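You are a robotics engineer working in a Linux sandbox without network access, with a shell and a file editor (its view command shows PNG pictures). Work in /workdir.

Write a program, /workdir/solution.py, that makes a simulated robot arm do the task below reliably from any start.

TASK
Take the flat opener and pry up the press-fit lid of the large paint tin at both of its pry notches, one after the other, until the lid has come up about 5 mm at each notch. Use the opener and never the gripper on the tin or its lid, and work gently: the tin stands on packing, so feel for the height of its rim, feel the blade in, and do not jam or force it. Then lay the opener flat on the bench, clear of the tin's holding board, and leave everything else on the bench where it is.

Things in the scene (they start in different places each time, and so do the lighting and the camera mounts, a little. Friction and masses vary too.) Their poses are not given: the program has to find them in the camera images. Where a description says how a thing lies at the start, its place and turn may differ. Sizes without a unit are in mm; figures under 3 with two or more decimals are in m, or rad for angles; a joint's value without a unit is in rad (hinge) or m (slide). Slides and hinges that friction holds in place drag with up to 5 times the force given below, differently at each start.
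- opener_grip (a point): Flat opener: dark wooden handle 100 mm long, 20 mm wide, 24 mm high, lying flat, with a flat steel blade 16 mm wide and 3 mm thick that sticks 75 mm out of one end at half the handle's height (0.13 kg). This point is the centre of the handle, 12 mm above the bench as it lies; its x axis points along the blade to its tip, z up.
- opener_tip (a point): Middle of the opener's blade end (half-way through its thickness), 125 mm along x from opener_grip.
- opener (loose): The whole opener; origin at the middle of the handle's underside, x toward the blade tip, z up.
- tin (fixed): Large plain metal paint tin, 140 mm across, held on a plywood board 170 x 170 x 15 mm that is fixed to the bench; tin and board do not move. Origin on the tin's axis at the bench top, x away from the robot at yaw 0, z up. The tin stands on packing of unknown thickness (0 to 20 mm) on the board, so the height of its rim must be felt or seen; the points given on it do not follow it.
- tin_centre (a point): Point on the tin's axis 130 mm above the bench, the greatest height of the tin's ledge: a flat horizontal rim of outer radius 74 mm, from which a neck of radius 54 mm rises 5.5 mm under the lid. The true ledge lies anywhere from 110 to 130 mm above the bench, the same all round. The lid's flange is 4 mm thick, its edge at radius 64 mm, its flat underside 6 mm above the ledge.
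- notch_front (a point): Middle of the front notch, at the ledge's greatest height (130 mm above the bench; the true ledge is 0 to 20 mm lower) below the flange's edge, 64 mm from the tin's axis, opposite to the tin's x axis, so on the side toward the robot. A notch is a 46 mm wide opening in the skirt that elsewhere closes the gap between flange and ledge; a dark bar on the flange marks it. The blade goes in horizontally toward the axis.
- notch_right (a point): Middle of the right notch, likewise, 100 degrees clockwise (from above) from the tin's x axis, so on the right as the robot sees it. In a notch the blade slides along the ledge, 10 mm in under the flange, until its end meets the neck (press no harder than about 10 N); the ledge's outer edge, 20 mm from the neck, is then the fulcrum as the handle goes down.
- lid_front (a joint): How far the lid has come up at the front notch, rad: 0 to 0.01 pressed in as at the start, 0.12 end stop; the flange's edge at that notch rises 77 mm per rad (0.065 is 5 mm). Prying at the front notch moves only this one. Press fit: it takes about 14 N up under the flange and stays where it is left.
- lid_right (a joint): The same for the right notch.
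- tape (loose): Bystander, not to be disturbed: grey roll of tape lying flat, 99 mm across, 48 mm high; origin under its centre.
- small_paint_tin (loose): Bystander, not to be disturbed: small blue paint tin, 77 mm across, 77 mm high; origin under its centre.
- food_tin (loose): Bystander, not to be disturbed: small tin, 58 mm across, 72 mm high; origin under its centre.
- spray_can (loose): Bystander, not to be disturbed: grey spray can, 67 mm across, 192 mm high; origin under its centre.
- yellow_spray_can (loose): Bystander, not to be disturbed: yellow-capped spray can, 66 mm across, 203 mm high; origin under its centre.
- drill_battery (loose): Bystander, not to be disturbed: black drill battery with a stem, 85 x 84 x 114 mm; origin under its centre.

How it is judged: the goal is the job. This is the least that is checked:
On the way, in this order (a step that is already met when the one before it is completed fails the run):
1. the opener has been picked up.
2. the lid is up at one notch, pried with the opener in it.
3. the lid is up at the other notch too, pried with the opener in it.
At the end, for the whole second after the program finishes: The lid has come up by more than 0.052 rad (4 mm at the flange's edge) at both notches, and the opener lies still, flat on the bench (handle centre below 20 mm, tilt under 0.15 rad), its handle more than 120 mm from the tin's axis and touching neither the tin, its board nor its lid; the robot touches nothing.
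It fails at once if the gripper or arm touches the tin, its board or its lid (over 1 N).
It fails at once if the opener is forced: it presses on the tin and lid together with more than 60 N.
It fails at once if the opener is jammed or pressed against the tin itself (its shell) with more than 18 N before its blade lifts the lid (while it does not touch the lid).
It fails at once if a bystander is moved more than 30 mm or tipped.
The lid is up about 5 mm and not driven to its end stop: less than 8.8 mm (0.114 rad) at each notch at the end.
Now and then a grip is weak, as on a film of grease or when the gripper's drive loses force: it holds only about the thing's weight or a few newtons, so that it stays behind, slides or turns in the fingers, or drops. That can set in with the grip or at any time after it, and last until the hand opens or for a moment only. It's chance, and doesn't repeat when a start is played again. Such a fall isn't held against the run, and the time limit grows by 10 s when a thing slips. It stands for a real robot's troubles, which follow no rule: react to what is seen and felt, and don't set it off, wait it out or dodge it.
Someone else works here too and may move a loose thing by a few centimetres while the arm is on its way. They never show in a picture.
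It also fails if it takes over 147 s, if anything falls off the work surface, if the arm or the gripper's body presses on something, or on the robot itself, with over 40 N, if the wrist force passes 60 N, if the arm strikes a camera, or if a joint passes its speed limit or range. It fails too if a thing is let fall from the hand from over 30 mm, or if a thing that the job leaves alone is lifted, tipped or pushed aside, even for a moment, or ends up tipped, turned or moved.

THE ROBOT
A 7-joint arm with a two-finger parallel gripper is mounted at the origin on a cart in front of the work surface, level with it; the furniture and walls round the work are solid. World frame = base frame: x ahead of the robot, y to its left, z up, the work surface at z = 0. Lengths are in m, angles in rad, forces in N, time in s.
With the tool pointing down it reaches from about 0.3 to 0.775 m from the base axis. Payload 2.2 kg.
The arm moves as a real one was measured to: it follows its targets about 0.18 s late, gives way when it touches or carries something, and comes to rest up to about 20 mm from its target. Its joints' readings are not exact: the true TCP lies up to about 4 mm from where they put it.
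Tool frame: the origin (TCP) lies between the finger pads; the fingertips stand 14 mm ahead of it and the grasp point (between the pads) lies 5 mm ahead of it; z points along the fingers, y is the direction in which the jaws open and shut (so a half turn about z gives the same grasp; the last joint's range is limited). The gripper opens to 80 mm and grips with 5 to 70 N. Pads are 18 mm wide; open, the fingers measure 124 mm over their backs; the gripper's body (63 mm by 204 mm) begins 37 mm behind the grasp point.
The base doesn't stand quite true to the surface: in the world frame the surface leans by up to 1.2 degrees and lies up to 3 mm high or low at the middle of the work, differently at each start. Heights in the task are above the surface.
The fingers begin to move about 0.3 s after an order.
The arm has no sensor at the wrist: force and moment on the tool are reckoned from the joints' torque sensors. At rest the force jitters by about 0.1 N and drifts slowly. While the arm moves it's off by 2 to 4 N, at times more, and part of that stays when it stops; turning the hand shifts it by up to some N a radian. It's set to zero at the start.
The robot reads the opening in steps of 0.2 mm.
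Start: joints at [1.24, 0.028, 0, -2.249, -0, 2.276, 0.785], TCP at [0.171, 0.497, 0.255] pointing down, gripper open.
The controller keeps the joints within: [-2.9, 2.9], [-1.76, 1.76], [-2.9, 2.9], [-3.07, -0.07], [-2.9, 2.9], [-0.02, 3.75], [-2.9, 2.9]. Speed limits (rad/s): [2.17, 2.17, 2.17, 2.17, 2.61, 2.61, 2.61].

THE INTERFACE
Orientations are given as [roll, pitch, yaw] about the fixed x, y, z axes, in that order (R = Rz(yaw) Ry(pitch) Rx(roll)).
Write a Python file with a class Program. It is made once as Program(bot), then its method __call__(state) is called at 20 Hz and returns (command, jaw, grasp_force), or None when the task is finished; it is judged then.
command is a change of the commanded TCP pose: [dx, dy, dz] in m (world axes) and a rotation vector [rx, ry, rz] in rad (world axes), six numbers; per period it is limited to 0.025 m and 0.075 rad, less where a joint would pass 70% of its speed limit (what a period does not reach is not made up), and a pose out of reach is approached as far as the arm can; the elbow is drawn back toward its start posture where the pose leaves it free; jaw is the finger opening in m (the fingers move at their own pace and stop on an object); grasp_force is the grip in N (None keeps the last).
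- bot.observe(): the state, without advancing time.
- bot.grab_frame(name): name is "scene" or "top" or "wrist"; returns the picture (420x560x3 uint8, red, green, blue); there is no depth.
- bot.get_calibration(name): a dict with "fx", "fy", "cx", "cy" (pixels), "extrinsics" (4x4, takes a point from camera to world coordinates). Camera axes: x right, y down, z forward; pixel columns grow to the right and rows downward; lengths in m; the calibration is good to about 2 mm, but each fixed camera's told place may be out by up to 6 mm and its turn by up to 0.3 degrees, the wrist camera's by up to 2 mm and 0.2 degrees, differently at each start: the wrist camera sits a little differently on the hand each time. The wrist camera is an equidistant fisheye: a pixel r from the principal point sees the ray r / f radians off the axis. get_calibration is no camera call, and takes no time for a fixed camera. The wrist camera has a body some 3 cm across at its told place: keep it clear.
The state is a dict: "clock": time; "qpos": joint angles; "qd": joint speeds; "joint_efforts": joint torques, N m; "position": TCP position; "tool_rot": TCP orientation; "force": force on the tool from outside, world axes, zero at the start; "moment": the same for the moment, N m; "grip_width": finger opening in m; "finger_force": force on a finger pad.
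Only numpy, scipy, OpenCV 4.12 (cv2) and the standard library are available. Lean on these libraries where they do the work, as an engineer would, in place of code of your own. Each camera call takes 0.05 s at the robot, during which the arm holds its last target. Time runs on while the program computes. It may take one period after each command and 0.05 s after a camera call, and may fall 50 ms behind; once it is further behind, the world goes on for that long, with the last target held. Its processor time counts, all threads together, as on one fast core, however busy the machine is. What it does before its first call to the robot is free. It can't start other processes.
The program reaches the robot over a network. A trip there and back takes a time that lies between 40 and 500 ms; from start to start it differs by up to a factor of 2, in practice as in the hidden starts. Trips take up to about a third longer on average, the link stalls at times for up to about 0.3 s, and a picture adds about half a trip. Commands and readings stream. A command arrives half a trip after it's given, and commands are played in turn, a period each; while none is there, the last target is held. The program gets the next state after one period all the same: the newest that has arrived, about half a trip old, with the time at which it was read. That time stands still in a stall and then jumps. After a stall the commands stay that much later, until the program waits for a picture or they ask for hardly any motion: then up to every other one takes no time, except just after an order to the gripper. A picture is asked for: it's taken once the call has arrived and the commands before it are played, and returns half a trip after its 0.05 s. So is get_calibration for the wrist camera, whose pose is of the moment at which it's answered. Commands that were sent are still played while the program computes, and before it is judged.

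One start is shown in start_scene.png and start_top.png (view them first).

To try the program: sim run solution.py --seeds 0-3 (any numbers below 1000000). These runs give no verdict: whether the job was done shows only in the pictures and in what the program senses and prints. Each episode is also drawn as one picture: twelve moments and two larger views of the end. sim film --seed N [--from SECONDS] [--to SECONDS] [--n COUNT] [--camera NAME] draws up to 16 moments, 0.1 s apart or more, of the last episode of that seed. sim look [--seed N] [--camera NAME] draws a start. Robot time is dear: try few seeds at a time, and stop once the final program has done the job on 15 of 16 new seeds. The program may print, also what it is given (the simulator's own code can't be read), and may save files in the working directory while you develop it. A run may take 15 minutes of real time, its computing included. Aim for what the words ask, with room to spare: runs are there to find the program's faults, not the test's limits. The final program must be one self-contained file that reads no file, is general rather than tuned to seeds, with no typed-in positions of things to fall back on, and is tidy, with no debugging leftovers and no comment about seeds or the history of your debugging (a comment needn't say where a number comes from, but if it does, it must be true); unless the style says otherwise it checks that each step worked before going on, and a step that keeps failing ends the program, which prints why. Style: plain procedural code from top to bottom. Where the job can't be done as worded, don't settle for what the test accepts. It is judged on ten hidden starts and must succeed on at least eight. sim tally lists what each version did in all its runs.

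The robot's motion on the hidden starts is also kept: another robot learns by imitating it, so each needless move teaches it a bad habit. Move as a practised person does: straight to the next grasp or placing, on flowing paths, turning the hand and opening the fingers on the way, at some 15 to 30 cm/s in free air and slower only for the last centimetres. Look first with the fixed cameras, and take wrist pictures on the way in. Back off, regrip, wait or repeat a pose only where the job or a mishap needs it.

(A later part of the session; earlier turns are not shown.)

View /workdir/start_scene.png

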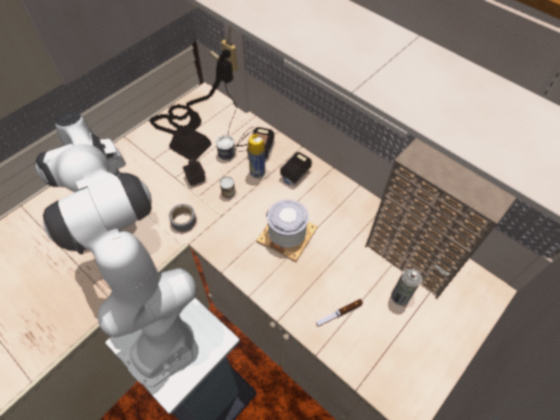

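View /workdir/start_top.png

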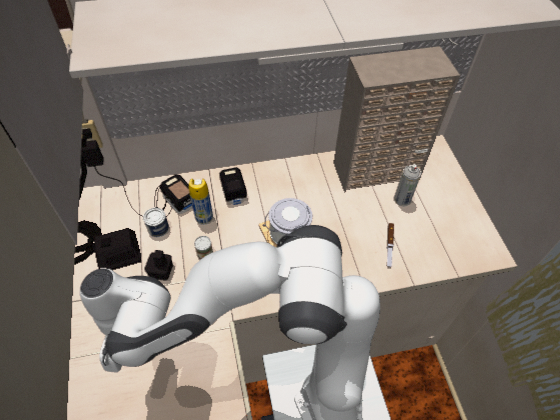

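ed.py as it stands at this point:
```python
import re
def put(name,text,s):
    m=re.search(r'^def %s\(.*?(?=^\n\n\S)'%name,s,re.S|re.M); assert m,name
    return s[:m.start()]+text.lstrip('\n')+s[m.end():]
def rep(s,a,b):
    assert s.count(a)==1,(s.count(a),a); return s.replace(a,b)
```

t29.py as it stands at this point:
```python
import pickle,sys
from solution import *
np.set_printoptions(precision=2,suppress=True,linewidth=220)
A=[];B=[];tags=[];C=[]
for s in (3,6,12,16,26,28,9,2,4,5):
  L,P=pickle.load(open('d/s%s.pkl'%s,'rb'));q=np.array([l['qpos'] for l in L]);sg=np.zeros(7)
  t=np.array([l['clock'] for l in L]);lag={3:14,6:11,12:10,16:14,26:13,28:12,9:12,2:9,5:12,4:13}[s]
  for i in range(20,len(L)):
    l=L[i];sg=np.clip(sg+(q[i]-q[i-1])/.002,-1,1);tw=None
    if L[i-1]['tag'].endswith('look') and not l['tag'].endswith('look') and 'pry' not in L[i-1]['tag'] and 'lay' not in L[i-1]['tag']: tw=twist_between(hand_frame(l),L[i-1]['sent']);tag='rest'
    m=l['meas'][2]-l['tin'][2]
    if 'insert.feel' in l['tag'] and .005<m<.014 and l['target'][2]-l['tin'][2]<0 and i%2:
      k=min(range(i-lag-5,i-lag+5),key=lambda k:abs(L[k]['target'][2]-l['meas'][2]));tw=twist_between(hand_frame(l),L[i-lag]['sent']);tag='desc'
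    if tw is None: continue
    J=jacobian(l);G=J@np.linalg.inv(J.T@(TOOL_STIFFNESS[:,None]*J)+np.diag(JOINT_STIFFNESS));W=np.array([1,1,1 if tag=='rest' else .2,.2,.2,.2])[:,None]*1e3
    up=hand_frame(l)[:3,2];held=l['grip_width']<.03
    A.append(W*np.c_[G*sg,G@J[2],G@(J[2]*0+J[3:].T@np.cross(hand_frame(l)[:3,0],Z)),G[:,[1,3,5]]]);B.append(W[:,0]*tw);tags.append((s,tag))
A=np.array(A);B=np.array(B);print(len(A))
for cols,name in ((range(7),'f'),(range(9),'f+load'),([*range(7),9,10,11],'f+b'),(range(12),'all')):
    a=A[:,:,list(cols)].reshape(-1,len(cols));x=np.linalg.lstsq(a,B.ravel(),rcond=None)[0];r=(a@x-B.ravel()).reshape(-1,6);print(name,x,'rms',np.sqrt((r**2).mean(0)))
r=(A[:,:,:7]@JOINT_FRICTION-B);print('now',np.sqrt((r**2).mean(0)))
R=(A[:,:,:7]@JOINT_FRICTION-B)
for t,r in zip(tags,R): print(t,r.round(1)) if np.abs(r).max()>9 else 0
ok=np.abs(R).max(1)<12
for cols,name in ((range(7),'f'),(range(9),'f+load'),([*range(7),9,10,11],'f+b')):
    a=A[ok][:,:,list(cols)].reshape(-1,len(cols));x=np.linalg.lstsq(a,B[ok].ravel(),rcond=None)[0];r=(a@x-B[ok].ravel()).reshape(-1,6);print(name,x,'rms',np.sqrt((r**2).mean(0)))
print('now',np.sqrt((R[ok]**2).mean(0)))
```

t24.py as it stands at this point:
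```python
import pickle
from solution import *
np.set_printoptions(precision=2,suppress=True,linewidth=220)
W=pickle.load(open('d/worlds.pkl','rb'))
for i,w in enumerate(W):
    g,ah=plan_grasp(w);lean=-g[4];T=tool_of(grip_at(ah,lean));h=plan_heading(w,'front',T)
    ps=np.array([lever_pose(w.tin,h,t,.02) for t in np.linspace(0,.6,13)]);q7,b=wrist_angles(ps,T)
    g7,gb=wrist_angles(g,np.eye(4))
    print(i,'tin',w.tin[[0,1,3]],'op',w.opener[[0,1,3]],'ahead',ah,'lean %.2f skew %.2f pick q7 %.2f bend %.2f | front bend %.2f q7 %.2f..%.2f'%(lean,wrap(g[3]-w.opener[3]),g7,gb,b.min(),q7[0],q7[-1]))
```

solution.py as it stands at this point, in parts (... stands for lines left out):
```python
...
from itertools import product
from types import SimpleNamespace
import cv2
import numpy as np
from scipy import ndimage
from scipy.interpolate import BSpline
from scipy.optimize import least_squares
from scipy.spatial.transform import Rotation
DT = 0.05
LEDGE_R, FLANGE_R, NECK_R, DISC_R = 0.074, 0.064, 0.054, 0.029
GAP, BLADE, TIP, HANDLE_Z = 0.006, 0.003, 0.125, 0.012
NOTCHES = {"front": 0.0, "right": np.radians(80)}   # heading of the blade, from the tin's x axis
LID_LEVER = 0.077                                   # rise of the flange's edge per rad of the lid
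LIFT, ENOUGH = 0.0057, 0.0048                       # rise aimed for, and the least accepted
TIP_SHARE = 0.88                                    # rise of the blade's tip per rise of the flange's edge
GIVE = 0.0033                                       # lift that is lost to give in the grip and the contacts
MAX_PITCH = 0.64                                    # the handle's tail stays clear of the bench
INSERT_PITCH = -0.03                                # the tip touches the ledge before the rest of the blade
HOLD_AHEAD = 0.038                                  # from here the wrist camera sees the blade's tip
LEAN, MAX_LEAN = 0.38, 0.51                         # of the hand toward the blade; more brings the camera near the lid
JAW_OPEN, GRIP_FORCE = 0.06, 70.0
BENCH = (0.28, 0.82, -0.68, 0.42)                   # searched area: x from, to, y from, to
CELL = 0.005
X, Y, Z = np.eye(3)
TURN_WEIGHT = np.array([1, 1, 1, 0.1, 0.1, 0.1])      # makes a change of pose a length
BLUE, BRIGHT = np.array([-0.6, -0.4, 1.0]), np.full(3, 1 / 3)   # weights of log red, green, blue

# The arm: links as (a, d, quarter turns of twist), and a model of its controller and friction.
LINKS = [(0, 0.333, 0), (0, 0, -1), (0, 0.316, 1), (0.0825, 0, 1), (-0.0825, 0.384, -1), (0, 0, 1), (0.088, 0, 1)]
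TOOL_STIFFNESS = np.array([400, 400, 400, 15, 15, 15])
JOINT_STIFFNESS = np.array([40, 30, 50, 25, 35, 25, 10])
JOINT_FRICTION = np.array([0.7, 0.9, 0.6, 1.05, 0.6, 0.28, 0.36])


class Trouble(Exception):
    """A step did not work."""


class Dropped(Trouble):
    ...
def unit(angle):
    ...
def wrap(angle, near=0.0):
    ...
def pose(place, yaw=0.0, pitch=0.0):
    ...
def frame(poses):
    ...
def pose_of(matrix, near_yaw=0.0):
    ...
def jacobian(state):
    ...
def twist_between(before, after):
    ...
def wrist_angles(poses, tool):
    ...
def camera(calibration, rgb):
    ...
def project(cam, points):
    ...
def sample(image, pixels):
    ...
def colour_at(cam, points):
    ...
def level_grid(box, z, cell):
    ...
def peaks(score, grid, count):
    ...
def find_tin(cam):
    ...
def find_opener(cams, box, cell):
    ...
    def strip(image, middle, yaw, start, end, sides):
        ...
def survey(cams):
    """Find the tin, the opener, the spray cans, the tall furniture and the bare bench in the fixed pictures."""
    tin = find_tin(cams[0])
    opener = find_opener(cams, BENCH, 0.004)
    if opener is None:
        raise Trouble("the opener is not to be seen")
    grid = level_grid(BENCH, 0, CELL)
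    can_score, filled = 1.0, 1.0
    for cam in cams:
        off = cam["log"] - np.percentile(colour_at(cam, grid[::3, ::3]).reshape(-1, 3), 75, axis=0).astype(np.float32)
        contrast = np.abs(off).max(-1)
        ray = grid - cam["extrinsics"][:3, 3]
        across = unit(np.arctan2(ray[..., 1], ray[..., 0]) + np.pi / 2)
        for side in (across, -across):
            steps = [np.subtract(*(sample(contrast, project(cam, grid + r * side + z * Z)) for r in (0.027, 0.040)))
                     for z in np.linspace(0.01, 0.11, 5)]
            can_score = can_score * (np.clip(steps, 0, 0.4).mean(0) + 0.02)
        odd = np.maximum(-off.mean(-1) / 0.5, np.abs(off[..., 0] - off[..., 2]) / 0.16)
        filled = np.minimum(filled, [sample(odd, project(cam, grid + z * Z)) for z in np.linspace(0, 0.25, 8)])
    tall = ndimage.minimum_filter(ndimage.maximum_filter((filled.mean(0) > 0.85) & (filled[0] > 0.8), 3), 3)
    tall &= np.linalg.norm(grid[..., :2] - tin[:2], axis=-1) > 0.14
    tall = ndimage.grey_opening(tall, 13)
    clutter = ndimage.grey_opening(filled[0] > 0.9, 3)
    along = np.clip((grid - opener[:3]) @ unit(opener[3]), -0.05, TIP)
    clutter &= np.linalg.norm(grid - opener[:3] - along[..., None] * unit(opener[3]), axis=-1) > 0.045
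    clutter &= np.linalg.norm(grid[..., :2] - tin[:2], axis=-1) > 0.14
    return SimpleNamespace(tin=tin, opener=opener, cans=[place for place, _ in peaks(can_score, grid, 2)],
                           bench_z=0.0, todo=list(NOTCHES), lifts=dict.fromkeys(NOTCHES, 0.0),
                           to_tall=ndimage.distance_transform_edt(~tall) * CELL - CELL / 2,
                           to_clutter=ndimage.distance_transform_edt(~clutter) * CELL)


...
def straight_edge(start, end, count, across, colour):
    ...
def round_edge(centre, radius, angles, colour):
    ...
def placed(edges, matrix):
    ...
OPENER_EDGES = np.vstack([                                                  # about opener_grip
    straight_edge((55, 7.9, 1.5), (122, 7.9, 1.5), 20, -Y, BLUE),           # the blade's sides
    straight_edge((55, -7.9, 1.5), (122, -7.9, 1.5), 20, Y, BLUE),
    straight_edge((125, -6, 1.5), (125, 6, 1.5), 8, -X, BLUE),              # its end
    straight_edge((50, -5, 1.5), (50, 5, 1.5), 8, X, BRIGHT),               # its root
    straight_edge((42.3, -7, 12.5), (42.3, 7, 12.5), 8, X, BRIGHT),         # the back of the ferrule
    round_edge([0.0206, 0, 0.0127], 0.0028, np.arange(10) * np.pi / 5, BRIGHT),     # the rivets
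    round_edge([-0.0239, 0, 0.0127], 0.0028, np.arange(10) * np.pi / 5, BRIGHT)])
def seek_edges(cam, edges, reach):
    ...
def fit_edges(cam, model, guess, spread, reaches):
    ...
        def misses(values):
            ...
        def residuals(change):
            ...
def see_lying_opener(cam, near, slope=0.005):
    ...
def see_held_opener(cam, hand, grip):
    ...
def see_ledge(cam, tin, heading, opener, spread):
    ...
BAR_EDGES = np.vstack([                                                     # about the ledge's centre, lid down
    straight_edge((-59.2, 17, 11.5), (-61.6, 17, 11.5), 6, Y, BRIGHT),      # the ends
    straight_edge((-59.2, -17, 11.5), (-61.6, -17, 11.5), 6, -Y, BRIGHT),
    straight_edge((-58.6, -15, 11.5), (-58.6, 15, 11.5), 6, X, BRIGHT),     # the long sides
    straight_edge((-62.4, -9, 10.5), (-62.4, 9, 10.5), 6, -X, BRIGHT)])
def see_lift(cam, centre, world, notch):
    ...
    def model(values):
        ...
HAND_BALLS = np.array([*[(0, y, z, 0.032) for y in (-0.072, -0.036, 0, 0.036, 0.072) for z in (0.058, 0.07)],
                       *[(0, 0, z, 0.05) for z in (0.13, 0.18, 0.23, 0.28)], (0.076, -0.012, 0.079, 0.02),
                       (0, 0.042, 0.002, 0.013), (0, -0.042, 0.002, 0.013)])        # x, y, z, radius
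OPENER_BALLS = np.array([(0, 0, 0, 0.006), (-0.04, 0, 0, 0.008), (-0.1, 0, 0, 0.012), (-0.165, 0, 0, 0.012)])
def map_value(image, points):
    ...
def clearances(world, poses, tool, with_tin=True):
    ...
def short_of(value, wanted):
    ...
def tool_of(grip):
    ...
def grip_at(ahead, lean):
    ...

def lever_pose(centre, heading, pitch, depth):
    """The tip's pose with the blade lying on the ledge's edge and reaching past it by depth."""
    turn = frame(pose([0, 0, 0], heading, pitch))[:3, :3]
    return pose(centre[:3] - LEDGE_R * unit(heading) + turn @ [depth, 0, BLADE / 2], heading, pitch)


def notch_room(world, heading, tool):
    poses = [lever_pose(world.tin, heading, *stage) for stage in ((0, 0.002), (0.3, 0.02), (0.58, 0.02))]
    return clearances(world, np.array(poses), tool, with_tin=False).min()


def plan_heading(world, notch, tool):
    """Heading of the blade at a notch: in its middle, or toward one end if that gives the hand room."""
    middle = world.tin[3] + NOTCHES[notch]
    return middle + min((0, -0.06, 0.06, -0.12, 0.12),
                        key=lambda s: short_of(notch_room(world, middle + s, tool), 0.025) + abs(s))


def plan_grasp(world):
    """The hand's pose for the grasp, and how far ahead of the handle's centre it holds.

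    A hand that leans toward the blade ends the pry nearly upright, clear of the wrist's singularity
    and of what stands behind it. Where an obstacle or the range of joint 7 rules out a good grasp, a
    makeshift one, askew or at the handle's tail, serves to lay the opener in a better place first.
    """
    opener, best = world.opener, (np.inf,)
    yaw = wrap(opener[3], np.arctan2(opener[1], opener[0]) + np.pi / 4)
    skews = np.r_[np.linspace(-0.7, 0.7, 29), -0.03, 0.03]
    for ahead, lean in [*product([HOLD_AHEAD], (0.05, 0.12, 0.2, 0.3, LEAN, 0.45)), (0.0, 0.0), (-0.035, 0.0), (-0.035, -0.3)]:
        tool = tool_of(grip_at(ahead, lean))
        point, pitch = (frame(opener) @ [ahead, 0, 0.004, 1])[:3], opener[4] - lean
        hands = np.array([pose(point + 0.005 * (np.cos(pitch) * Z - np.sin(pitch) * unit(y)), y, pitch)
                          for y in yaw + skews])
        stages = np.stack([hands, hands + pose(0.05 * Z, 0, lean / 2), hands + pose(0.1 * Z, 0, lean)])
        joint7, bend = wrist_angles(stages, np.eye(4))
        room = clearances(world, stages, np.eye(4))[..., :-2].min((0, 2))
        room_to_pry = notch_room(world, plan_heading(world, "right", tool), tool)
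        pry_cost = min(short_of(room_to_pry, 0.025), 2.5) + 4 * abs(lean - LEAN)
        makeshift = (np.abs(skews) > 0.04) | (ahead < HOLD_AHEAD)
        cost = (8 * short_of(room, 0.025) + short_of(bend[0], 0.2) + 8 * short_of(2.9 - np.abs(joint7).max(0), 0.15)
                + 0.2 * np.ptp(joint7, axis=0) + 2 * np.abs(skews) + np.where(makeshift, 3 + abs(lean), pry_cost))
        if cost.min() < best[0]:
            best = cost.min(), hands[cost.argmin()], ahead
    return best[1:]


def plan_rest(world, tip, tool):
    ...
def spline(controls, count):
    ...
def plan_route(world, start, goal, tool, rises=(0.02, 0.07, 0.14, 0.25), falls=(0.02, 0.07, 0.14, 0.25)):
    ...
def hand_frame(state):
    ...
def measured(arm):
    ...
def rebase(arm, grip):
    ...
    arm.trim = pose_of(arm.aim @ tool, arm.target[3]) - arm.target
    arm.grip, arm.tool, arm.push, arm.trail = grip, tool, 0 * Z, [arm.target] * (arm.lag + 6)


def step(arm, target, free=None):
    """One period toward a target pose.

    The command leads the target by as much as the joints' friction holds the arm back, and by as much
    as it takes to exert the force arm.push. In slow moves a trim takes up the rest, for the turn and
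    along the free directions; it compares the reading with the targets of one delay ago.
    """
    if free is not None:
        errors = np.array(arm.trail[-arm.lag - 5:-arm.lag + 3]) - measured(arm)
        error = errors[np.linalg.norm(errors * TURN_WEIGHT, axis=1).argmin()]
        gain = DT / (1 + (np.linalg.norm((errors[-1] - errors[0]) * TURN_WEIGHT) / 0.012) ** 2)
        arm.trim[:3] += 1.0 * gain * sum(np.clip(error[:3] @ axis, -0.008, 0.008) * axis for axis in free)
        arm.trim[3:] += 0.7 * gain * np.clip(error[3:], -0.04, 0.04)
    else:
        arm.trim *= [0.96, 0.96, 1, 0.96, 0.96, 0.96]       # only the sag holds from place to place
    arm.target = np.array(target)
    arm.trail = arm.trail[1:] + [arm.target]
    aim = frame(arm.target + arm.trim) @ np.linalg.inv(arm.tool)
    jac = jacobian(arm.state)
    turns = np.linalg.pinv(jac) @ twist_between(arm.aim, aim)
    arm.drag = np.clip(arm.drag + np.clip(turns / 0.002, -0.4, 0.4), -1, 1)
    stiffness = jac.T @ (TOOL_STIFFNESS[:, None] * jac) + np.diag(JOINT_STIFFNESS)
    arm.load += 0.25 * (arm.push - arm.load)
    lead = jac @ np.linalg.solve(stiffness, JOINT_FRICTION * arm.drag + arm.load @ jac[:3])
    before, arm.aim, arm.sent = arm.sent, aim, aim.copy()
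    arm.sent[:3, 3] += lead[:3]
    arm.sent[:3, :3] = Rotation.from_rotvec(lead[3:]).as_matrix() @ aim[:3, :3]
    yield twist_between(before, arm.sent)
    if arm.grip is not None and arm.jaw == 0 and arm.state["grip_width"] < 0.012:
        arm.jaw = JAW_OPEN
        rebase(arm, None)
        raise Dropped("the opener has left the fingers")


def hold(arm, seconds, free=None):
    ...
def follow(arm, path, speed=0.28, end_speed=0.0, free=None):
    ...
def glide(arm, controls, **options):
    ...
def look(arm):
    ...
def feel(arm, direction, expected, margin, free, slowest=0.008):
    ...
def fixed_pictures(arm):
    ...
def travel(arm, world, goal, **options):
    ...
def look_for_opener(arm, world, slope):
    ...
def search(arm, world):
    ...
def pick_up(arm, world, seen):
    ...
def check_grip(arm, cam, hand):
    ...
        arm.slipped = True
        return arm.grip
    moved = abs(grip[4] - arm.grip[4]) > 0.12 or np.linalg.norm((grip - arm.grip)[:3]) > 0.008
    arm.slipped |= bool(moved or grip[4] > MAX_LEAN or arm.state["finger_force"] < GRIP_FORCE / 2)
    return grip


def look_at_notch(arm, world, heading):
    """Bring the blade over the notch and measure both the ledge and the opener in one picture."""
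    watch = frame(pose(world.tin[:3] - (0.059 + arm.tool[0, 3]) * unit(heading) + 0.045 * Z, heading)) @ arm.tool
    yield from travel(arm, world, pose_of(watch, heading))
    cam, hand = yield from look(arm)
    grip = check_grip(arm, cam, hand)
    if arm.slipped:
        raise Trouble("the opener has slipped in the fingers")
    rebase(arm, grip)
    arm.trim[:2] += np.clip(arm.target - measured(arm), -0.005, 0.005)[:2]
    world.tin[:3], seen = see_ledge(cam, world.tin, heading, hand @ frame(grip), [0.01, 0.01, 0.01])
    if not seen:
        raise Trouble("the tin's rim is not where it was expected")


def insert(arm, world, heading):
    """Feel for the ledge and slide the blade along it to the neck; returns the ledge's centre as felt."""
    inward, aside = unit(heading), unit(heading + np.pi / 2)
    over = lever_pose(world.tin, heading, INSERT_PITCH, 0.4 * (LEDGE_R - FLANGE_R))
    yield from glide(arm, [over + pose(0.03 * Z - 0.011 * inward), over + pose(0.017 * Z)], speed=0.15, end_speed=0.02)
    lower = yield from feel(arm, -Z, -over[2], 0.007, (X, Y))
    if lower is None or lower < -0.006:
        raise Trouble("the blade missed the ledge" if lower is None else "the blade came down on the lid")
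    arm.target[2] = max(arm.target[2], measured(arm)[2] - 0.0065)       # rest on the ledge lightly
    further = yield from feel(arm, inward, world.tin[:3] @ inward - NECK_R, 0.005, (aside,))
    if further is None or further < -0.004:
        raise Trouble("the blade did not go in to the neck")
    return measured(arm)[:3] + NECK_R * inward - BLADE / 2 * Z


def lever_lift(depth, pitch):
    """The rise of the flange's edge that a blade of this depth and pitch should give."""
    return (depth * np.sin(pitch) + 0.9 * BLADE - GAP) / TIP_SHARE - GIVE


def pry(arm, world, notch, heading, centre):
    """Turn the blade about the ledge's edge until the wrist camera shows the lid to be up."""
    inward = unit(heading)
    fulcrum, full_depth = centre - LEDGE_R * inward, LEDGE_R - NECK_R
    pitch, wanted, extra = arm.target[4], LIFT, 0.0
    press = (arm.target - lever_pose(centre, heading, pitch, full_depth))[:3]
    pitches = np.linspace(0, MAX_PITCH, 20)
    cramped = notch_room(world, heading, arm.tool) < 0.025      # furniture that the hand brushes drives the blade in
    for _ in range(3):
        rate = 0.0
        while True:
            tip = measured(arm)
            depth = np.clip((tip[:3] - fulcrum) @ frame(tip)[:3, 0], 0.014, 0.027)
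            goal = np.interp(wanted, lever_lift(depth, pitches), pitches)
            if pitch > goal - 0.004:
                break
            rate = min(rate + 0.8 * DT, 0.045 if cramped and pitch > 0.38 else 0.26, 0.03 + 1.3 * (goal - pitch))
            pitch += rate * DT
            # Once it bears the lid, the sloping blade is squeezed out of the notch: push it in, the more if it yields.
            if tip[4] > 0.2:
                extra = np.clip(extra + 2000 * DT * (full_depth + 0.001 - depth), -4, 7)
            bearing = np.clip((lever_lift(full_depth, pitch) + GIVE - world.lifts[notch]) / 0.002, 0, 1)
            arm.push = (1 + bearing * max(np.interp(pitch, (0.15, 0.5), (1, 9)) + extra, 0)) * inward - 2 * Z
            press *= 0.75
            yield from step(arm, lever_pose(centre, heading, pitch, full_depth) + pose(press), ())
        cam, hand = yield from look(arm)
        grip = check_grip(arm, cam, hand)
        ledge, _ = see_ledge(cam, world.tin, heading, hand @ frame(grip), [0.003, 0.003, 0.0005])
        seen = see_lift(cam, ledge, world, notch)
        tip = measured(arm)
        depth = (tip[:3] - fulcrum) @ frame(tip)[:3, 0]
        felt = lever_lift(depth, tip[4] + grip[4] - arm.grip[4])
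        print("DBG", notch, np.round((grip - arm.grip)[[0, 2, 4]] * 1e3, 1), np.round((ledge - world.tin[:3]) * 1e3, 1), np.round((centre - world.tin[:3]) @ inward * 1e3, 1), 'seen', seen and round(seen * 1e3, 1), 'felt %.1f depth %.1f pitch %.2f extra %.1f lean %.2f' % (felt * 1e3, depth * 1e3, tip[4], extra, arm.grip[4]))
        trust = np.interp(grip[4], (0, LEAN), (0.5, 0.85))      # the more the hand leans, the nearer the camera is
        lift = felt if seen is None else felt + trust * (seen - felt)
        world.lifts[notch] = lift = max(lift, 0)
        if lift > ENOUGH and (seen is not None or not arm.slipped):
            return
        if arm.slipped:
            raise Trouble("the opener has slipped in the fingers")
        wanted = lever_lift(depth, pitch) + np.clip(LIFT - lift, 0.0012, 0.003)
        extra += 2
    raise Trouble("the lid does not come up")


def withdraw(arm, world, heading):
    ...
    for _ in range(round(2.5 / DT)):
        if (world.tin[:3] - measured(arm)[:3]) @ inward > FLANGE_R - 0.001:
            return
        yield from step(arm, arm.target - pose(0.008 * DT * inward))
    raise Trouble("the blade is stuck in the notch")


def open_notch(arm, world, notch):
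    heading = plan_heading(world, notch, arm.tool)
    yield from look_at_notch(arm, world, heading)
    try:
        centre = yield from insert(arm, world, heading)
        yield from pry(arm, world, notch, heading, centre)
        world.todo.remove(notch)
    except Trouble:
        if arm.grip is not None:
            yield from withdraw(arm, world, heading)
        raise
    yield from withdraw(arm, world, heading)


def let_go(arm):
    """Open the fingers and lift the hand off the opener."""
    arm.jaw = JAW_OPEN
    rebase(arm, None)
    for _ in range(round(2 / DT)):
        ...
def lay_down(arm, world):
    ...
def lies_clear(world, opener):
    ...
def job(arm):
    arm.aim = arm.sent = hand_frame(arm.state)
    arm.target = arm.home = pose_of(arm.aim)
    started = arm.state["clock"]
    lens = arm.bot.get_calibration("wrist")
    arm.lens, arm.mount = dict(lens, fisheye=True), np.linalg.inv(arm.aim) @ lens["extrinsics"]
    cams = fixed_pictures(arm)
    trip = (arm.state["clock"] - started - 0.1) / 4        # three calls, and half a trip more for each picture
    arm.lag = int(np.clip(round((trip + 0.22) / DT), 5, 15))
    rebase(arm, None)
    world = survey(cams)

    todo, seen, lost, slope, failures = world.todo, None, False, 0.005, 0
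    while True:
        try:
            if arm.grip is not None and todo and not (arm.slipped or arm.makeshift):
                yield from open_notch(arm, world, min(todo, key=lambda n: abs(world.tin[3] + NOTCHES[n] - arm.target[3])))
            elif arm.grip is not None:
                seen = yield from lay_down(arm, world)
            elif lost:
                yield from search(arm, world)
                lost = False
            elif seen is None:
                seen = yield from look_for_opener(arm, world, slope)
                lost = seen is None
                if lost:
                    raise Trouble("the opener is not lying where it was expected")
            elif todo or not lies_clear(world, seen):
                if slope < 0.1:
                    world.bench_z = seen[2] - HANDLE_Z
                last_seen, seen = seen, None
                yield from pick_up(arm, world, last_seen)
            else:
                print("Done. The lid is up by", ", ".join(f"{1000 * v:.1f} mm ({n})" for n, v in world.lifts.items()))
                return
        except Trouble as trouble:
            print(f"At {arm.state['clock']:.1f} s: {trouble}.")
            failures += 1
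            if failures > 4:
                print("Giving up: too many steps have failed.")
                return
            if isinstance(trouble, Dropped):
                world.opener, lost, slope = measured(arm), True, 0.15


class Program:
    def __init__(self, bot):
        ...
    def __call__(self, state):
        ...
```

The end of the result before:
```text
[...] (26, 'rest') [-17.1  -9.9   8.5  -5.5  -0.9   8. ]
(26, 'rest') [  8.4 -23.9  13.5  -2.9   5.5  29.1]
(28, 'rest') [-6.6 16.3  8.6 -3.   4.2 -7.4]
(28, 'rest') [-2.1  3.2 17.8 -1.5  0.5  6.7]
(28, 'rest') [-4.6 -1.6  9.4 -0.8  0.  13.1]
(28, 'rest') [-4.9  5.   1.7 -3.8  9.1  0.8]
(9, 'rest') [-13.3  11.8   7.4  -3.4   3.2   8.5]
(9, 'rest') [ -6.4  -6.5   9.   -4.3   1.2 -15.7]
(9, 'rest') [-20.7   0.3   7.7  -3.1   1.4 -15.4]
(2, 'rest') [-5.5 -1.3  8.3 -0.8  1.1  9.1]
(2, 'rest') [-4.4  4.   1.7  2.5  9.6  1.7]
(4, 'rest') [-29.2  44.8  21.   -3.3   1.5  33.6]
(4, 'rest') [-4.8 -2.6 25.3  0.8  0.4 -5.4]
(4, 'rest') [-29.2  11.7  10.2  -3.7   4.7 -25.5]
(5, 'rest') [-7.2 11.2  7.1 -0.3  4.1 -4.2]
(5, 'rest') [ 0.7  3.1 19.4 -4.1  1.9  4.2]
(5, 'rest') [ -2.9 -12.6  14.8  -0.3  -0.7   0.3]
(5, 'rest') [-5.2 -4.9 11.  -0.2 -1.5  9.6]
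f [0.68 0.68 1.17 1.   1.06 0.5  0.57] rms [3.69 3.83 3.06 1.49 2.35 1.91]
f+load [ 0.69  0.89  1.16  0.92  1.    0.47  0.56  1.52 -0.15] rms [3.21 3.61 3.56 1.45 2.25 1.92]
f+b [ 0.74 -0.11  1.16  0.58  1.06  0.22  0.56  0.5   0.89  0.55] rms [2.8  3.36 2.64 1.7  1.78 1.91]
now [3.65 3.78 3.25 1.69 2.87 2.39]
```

```bash
cd /workdir && python3 - <<'E'
t=open('t29.py').read()
t=t.replace("tw=twist_between(hand_frame(l),L[i-1]['sent']);tag='rest'","tw=twist_between(hand_frame(L[i+3]),L[i-1]['sent']);tag='rest';l=L[i+3];sg=np.clip(sg+(q[i+3]-q[i])/.002,-1,1)")
t=t.replace("range(20,len(L))","range(20,len(L)-4)")
t+="""
for tg in ('rest','desc'):
  k=ok&np.array([t[1]==tg for t in tags])
  for cols,name in ((range(7),'f'),(range(9),'f+load'),([*range(7),9,10,11],'f+b')):
    a=A[k][:,:,list(cols)].reshape(-1,len(cols));x=np.linalg.lstsq(a,B[k].ravel(),rcond=None)[0];r=(a@x-B[k].ravel()).reshape(-1,6);print(tg,k.sum(),name,x,'rms',np.sqrt((r**2).mean(0)))
  print('now',np.sqrt((R[k]**2).mean(0)),R[k].mean(0))
"""
open('t29.py','w').write(t)
E
python3 t29.py | tail -n +7
```

```text
(5, 'rest') [ 1.5  0.1 -9.1 -1.2  3.   0.7]
f [0.19 0.25 0.43 0.77 0.77 0.36 0.44] rms [3.4  3.21 2.62 1.7  1.7  1.01]
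f+load [ 0.21  1.09  0.47  0.52  0.67  0.29  0.44  3.87 -0.26] rms [1.76 2.5  1.98 1.33 1.37 0.93]
f+b [ 0.23 -0.08  0.45  0.37  0.77  0.21  0.44 -0.67  1.48  0.41] rms [1.76 2.71 1.48 1.56 1.   1.02]
now [3.1  3.02 3.86 1.67 2.23 1.03]
rest 34 f [ 0.29 -0.13 -0.41  1.06  0.39  0.22  0.43] rms [4.39 2.03 2.87 1.67 1.77 1.  ]
rest 34 f+load [ 0.29  0.86 -0.23  0.76  0.43  0.24  0.43  3.31 -0.16] rms [2.1  1.45 2.38 1.54 1.25 1.02]
rest 34 f+b [ 0.3  -0.12 -0.39  0.64  0.4   0.2   0.43 -0.77  1.66  0.49] rms [1.01 1.27 1.88 1.59 1.13 1.01]
now [3.13 2.35 5.83 1.74 2.06 1.33] [-2.41  2.05 -5.23  0.58  1.57  0.35]
desc 44 f [0.74 1.43 1.62 0.37 0.91 0.54 0.49] rms [2.16 2.76 0.65 0.98 2.18 0.72]
desc 44 f+load [0.67 1.44 1.5  0.2  0.91 0.32 0.47 3.88 0.09] rms [1.87 2.54 0.83 0.96 0.89 0.78]
desc 44 f+b [0.8  0.39 1.69 0.22 0.94 0.22 0.49 0.39 0.57 0.6 ] rms [1.87 2.63 0.42 1.01 0.56 0.83]
now [3.07 3.45 0.36 1.62 2.36 0.71] [-0.85  3.   -0.19  0.78  2.3   0.11]
```

```bash
cd /workdir && cat >> t29.py <<'E'
for x in ([*JOINT_FRICTION,0,0],[*JOINT_FRICTION,3.5,0],[.55,1.15,.9,.65,.8,.3,.45,3.6,0],[.5,1.1,.9,.7,.85,.32,.45,3.6,0],[.45,1.1,.7,.65,.85,.32,.45,3.6,0]):
  r=A[:,:,:9]@x-B;d=np.array([t[1]=='desc' for t in tags]);print(x,'desc',np.sqrt((r[d]**2).mean(0)),'rest',np.sqrt((r[~d]**2).mean(0)))
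E
python3 t29.py | tail -5
```

```text
[np.float64(0.7), np.float64(0.9), np.float64(0.6), np.float64(1.05), np.float64(0.6), np.float64(0.28), np.float64(0.36), 0, 0] desc [3.07 3.45 0.36 1.62 2.36 0.71] rest [3.13 2.35 5.83 1.74 2.06 1.33]
[np.float64(0.7), np.float64(0.9), np.float64(0.6), np.float64(1.05), np.float64(0.6), np.float64(0.28), np.float64(0.36), 3.5, 0] desc [2.93 3.22 1.07 1.51 1.23 0.74] rest [2.14 2.05 2.49 1.72 1.4  1.34]
[0.55, 1.15, 0.9, 0.65, 0.8, 0.3, 0.45, 3.6, 0] desc [2.13 2.78 0.92 0.99 1.1  0.67] rest [1.57 2.65 2.8  1.87 1.4  1.35]
[0.5, 1.1, 0.9, 0.7, 0.85, 0.32, 0.45, 3.6, 0] desc [2.22 2.73 0.95 0.99 1.08 0.73] rest [1.58 2.67 2.73 1.93 1.45 1.4 ]
[0.45, 1.1, 0.7, 0.65, 0.85, 0.32, 0.45, 3.6, 0] desc [2.12 2.81 0.95 1.07 1.06 0.73] rest [1.58 2.47 2.73 1.87 1.47 1.4 ]
```

```bash
cd /workdir && cat > e5.py <<'E'
from ed import *
s=open('solution.py').read()
s=rep(s,"JOINT_FRICTION = np.array([0.7, 0.9, 0.6, 1.05, 0.6, 0.28, 0.36])","JOINT_FRICTION = np.array([0.5, 1.1, 0.8, 0.7, 0.8, 0.3, 0.45])\nSAG = 3.5                                           # weight at the tool, N, that the controller does not carry")
s=rep(s,"arm.load += 0.25 * (arm.push - arm.load)","arm.load += 0.25 * (arm.push + SAG * Z - arm.load)")
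s=rep(s,"""holds the arm back, and by as much
    as it takes to exert the force arm.push. In slow moves a trim takes up the rest, for the turn and
    along the free directions; it compares the reading with the targets of one delay ago.""","""holds the arm back, and by as much
    as it takes to carry its load and exert the force arm.push. In slow moves a trim takes up the rest,
    for the turn and along the free directions; it compares the reading with the targets of one delay ago.""")
s=rep(s,"    arm.trim[:2] += np.clip(arm.target - measured(arm), -0.005, 0.005)[:2]\n","")
s=rep(s,"* CELL - CELL / 2,","* CELL - 0.015,")
a=s.index("def notch_room");b=s.index("def plan_grasp")
s=s[:a]+'''def plan_entry(world, notch, tool):
    """How the blade enters a notch: straight at the tin's axis, or aslant if that gives the hand room."""
    entries = []
    for turn in (0, -0.1, 0.1, -0.16, -0.22, -0.28):
        heading = world.tin[3] + NOTCHES[notch] + turn
        shift = FLANGE_R * (turn - np.clip(turn / 2, -0.1, 0.1)) * unit(heading + np.pi / 2)    # stay within the notch
        stages = [lever_pose(world.tin[:3] + shift, heading, *stage) for stage in ((0, 0.002), (0.3, 0.02), (0.6, 0.02))]
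        room = clearances(world, np.array(stages), tool, with_tin=False).min()
        entries.append(SimpleNamespace(heading=heading, inward=unit(heading), shift=shift, room=room,
                                       cost=short_of(room, 0.02) + abs(turn)))
    return min(entries, key=lambda entry: entry.cost)


'''+s[b:]
s=rep(s,"""        room_to_pry = notch_room(world, plan_heading(world, "right", tool), tool)
        pry_cost = min(short_of(room_to_pry, 0.025), 2.5) + 4 * abs(lean - LEAN)
""","""        pry_cost = min(plan_entry(world, "right", tool).cost, 2) + 4 * abs(lean - LEAN)
""")
s=put('look_at_notch','''
def look_at_notch(arm, world, entry):
    """Bring the blade over the notch and measure both the ledge and the opener in one picture."""
    watch = pose(world.tin[:3] + entry.shift - (0.059 + arm.tool[0, 3]) * entry.inward + 0.045 * Z, entry.heading)
    yield from travel(arm, world, pose_of(frame(watch) @ arm.tool, entry.heading))
    cam, hand = yield from look(arm)
    grip = check_grip(arm, cam, hand)
    if arm.slipped:
        raise Trouble("the opener has slipped in the fingers")
    rebase(arm, grip)
    world.tin[:3], seen = see_ledge(cam, world.tin, entry.heading, hand @ frame(grip), [0.01, 0.01, 0.01])
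    if not seen:
        raise Trouble("the tin's rim is not where it was expected")
''',s)
s=rep(s,"def insert(arm, world, heading):","def insert(arm, world, entry):")
s=rep(s,"""    inward, aside = unit(heading), unit(heading + np.pi / 2)
    over = lever_pose(world.tin, heading, INSERT_PITCH,""","""    inward, aside = entry.inward, unit(entry.heading + np.pi / 2)
    over = lever_pose(world.tin[:3] + entry.shift, entry.heading, INSERT_PITCH,""")
s=rep(s,"def pry(arm, world, notch, heading, centre):","def pry(arm, world, notch, entry, centre):")
s=rep(s,"""    inward = unit(heading)
    fulcrum, full""","""    heading, inward = entry.heading, entry.inward
    fulcrum, full""")
s=rep(s,"""    cramped = notch_room(world, heading, arm.tool) < 0.025      # furniture that the hand brushes drives the blade in
""","""    fastest = 0.26 if entry.room > 0.005 else 0.06      # should the hand brush furniture, that drives the blade in
""")
s=rep(s,"0.045 if cramped and pitch > 0.38 else 0.26,","fastest if pitch > 0.25 else 0.26,")
s=put('withdraw','''
def withdraw(arm, world, entry):
    """Level the blade and draw it out from under the flange."""
    centre, heading, inward = world.tin[:3] + entry.shift, entry.heading, entry.inward
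    pitch, reach = arm.target[4], (measured(arm)[:3] - centre) @ inward + LEDGE_R
    out = lever_pose(centre, heading, min(pitch, 0.1), -0.002) + pose(0.002 * Z)
    eased = lever_pose(centre, heading, pitch, reach)
    halfway = lever_pose(centre, heading, (pitch + out[4]) / 2, 0.5 * reach)
    arm.push = 0 * Z
    yield from glide(arm, [eased, halfway, out], speed=0.15, end_speed=0.02)
    for _ in range(round(2.5 / DT)):
        if (centre - measured(arm)[:3]) @ inward > FLANGE_R - 0.001:
            return
        yield from step(arm, arm.target - pose(0.008 * DT * inward))
    raise Trouble("the blade is stuck in the notch")
''',s)
s=put('open_notch','''
def open_notch(arm, world, notch):
    entry = plan_entry(world, notch, arm.tool)
    yield from look_at_notch(arm, world, entry)
    try:
        centre = yield from insert(arm, world, entry)
        yield from pry(arm, world, notch, entry, centre)
        world.todo.remove(notch)
    except Trouble:
        if arm.grip is not None:
            yield from withdraw(arm, world, entry)
        raise
    yield from withdraw(arm, world, entry)
''',s)
open('solution.py','w').write(s)
E
python3 e5.py; cat > t24.py <<'E'
import pickle,time
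from solution import *
np.set_printoptions(precision=2,suppress=True,linewidth=220)
Q=pickle.load(open('d/all.pkl','rb'))
W=[survey([camera(d[c+'_cal'],d[c]) for c in('scene','top')]) for d in Q];pickle.dump(W,open('d/worlds.pkl','wb'))
for i,w in enumerate(W):
    t=time.time();g,ah=plan_grasp(w);t=time.time()-t;lean=-g[4];T=tool_of(grip_at(ah,lean));e=plan_entry(w,'right',T)
    g7,gb=wrist_angles(g,np.eye(4))
    print(i,'op',w.opener[[0,1,3]],'ahead',ah,'lean %.2f skew %.2f q7 %.2f room %.0f | turn %.2f room %.0f  t %.3f'%(lean,wrap(g[3]-w.opener[3]),g7,1e3*clearances(w,g,np.eye(4))[:-2].min(),e.heading-w.tin[3]-1.396,e.room*1e3,t))
E
python3 t24.py
```

```text
0 op [ 0.49 -0.42  2.77] ahead 0.038 lean 0.05 skew 0.00 q7 -2.74 room 47 | turn 0.00 room 177  t 0.018
1 op [ 0.59 -0.26 -1.56] ahead 0.038 lean 0.30 skew -0.03 q7 1.64 room 11 | turn 0.00 room 123  t 0.017
2 op [ 0.47 -0.23 -0.92] ahead 0.038 lean 0.38 skew 0.00 q7 1.07 room 21 | turn -0.28 room 17  t 0.017
3 op [ 0.53 -0.33  1.79] ahead 0.038 lean 0.38 skew 0.00 q7 -0.51 room 43 | turn 0.00 room 104  t 0.017
4 op [ 0.46 -0.26  1.91] ahead 0.038 lean 0.38 skew 0.00 q7 0.08 room 29 | turn 0.00 room 90  t 0.017
5 op [ 0.43 -0.49  2.1 ] ahead 0.038 lean 0.38 skew 0.00 q7 0.10 room 43 | turn 0.00 room 133  t 0.017
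6 op [ 0.48 -0.24  1.16] ahead 0.038 lean 0.38 skew 0.00 q7 -0.07 room 43 | turn 0.00 room 225  t 0.017
7 op [ 0.58 -0.23  4.15] ahead 0.038 lean 0.38 skew 0.00 q7 1.86 room 26 | turn 0.00 room 113  t 0.017
8 op [ 0.62 -0.18  3.89] ahead 0.038 lean 0.38 skew 0.03 q7 2.04 room 43 | turn 0.00 room 113  t 0.017
9 op [ 0.6  -0.27 -1.74] ahead 0.038 lean 0.12 skew 0.00 q7 1.89 room 16 | turn 0.00 room 79  t 0.017
10 op [ 0.43 -0.4  -0.25] ahead 0.038 lean 0.20 skew 0.00 q7 0.41 room 20 | turn 0.00 room 186  t 0.017
11 op [ 0.47 -0.34  2.18] ahead 0.038 lean 0.38 skew 0.00 q7 0.46 room 43 | turn 0.00 room 119  t 0.017
12 op [ 0.46 -0.31  2.28] ahead 0.038 lean 0.38 skew -0.00 q7 0.66 room 43 | turn 0.00 room 132  t 0.017
13 op [ 0.44 -0.22 -0.51] ahead 0.038 lean 0.38 skew 0.00 q7 0.81 room 43 | turn 0.00 room 144  t 0.017
14 op [ 0.46 -0.42  1.94] ahead 0.038 lean 0.38 skew 0.00 q7 -0.19 room 43 | turn 0.00 room 34  t 0.017
15 op [ 0.53 -0.23  3.62] ahead 0.038 lean 0.05 skew 0.25 q7 2.62 room 47 | turn 0.00 room 118  t 0.017
16 op [ 0.4  -0.32  0.97] ahead 0.038 lean 0.45 skew 0.00 q7 0.03 room 39 | turn 0.00 room -2  t 0.017
17 op [ 0.42 -0.31  0.34] ahead 0.038 lean 0.38 skew 0.00 q7 0.23 room 43 | turn 0.00 room 87  t 0.017
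18 op [ 0.5  -0.29  1.3 ] ahead 0.038 lean 0.38 skew 0.00 q7 -0.24 room 40 | turn 0.00 room 198  t 0.017
19 op [ 0.36 -0.22  0.  ] ahead 0.038 lean 0.38 skew 0.00 q7 0.51 room 43 | turn 0.00 room 146  t 0.017
20 op [ 0.47 -0.23  4.16] ahead 0.038 lean 0.38 skew 0.00 q7 1.63 room 43 | turn 0.00 room 121  t 0.017
21 op [ 0.51 -0.17 -1.76] ahead 0.038 lean 0.38 skew 0.00 q7 1.58 room 43 | turn 0.00 room 126  t 0.017
22 op [ 0.6  -0.21  3.37] ahead -0.035 lean -0.00 skew -0.15 q7 -2.75 room 24 | turn 0.00 room 46  t 0.018
23 op [ 0.44 -0.33  1.43] ahead 0.038 lean 0.38 skew 0.00 q7 -0.19 room 43 | turn 0.00 room 95  t 0.017
24 op [ 0.4  -0.24 -0.33] ahead 0.038 lean 0.38 skew 0.00 q7 0.67 room 43 | turn 0.00 room 169  t 0.017
25 op [ 0.48 -0.3   0.78] ahead 0.038 lean 0.38 skew 0.00 q7 -0.02 room 43 | turn 0.00 room 146  t 0.017
26 op [ 0.52 -0.42  3.04] ahead 0.038 lean 0.05 skew -0.25 q7 -2.75 room 47 | turn 0.00 room 35  t 0.016
27 op [ 0.51 -0.23  4.86] ahead 0.038 lean 0.38 skew 0.00 q7 1.41 room 39 | turn 0.00 room 144  t 0.017
28 op [ 0.49 -0.41  2.83] ahead 0.038 lean 0.05 skew -0.03 q7 -2.77 room 47 | turn 0.00 room 86  t 0.017
29 op [ 0.57 -0.44  2.59] ahead 0.038 lean 0.05 skew 0.30 q7 -2.79 room -2 | turn 0.00 room 175  t 0.017
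30 op [ 0.55 -0.22 -1.53] ahead 0.038 lean 0.30 skew 0.00 q7 1.56 room 37 | turn 0.00 room 185  t 0.017
31 op [ 0.5  -0.26  1.4 ] ahead 0.038 lean 0.38 skew 0.00 q7 -0.22 room 43 | turn 0.00 room 168  t 0.017
```

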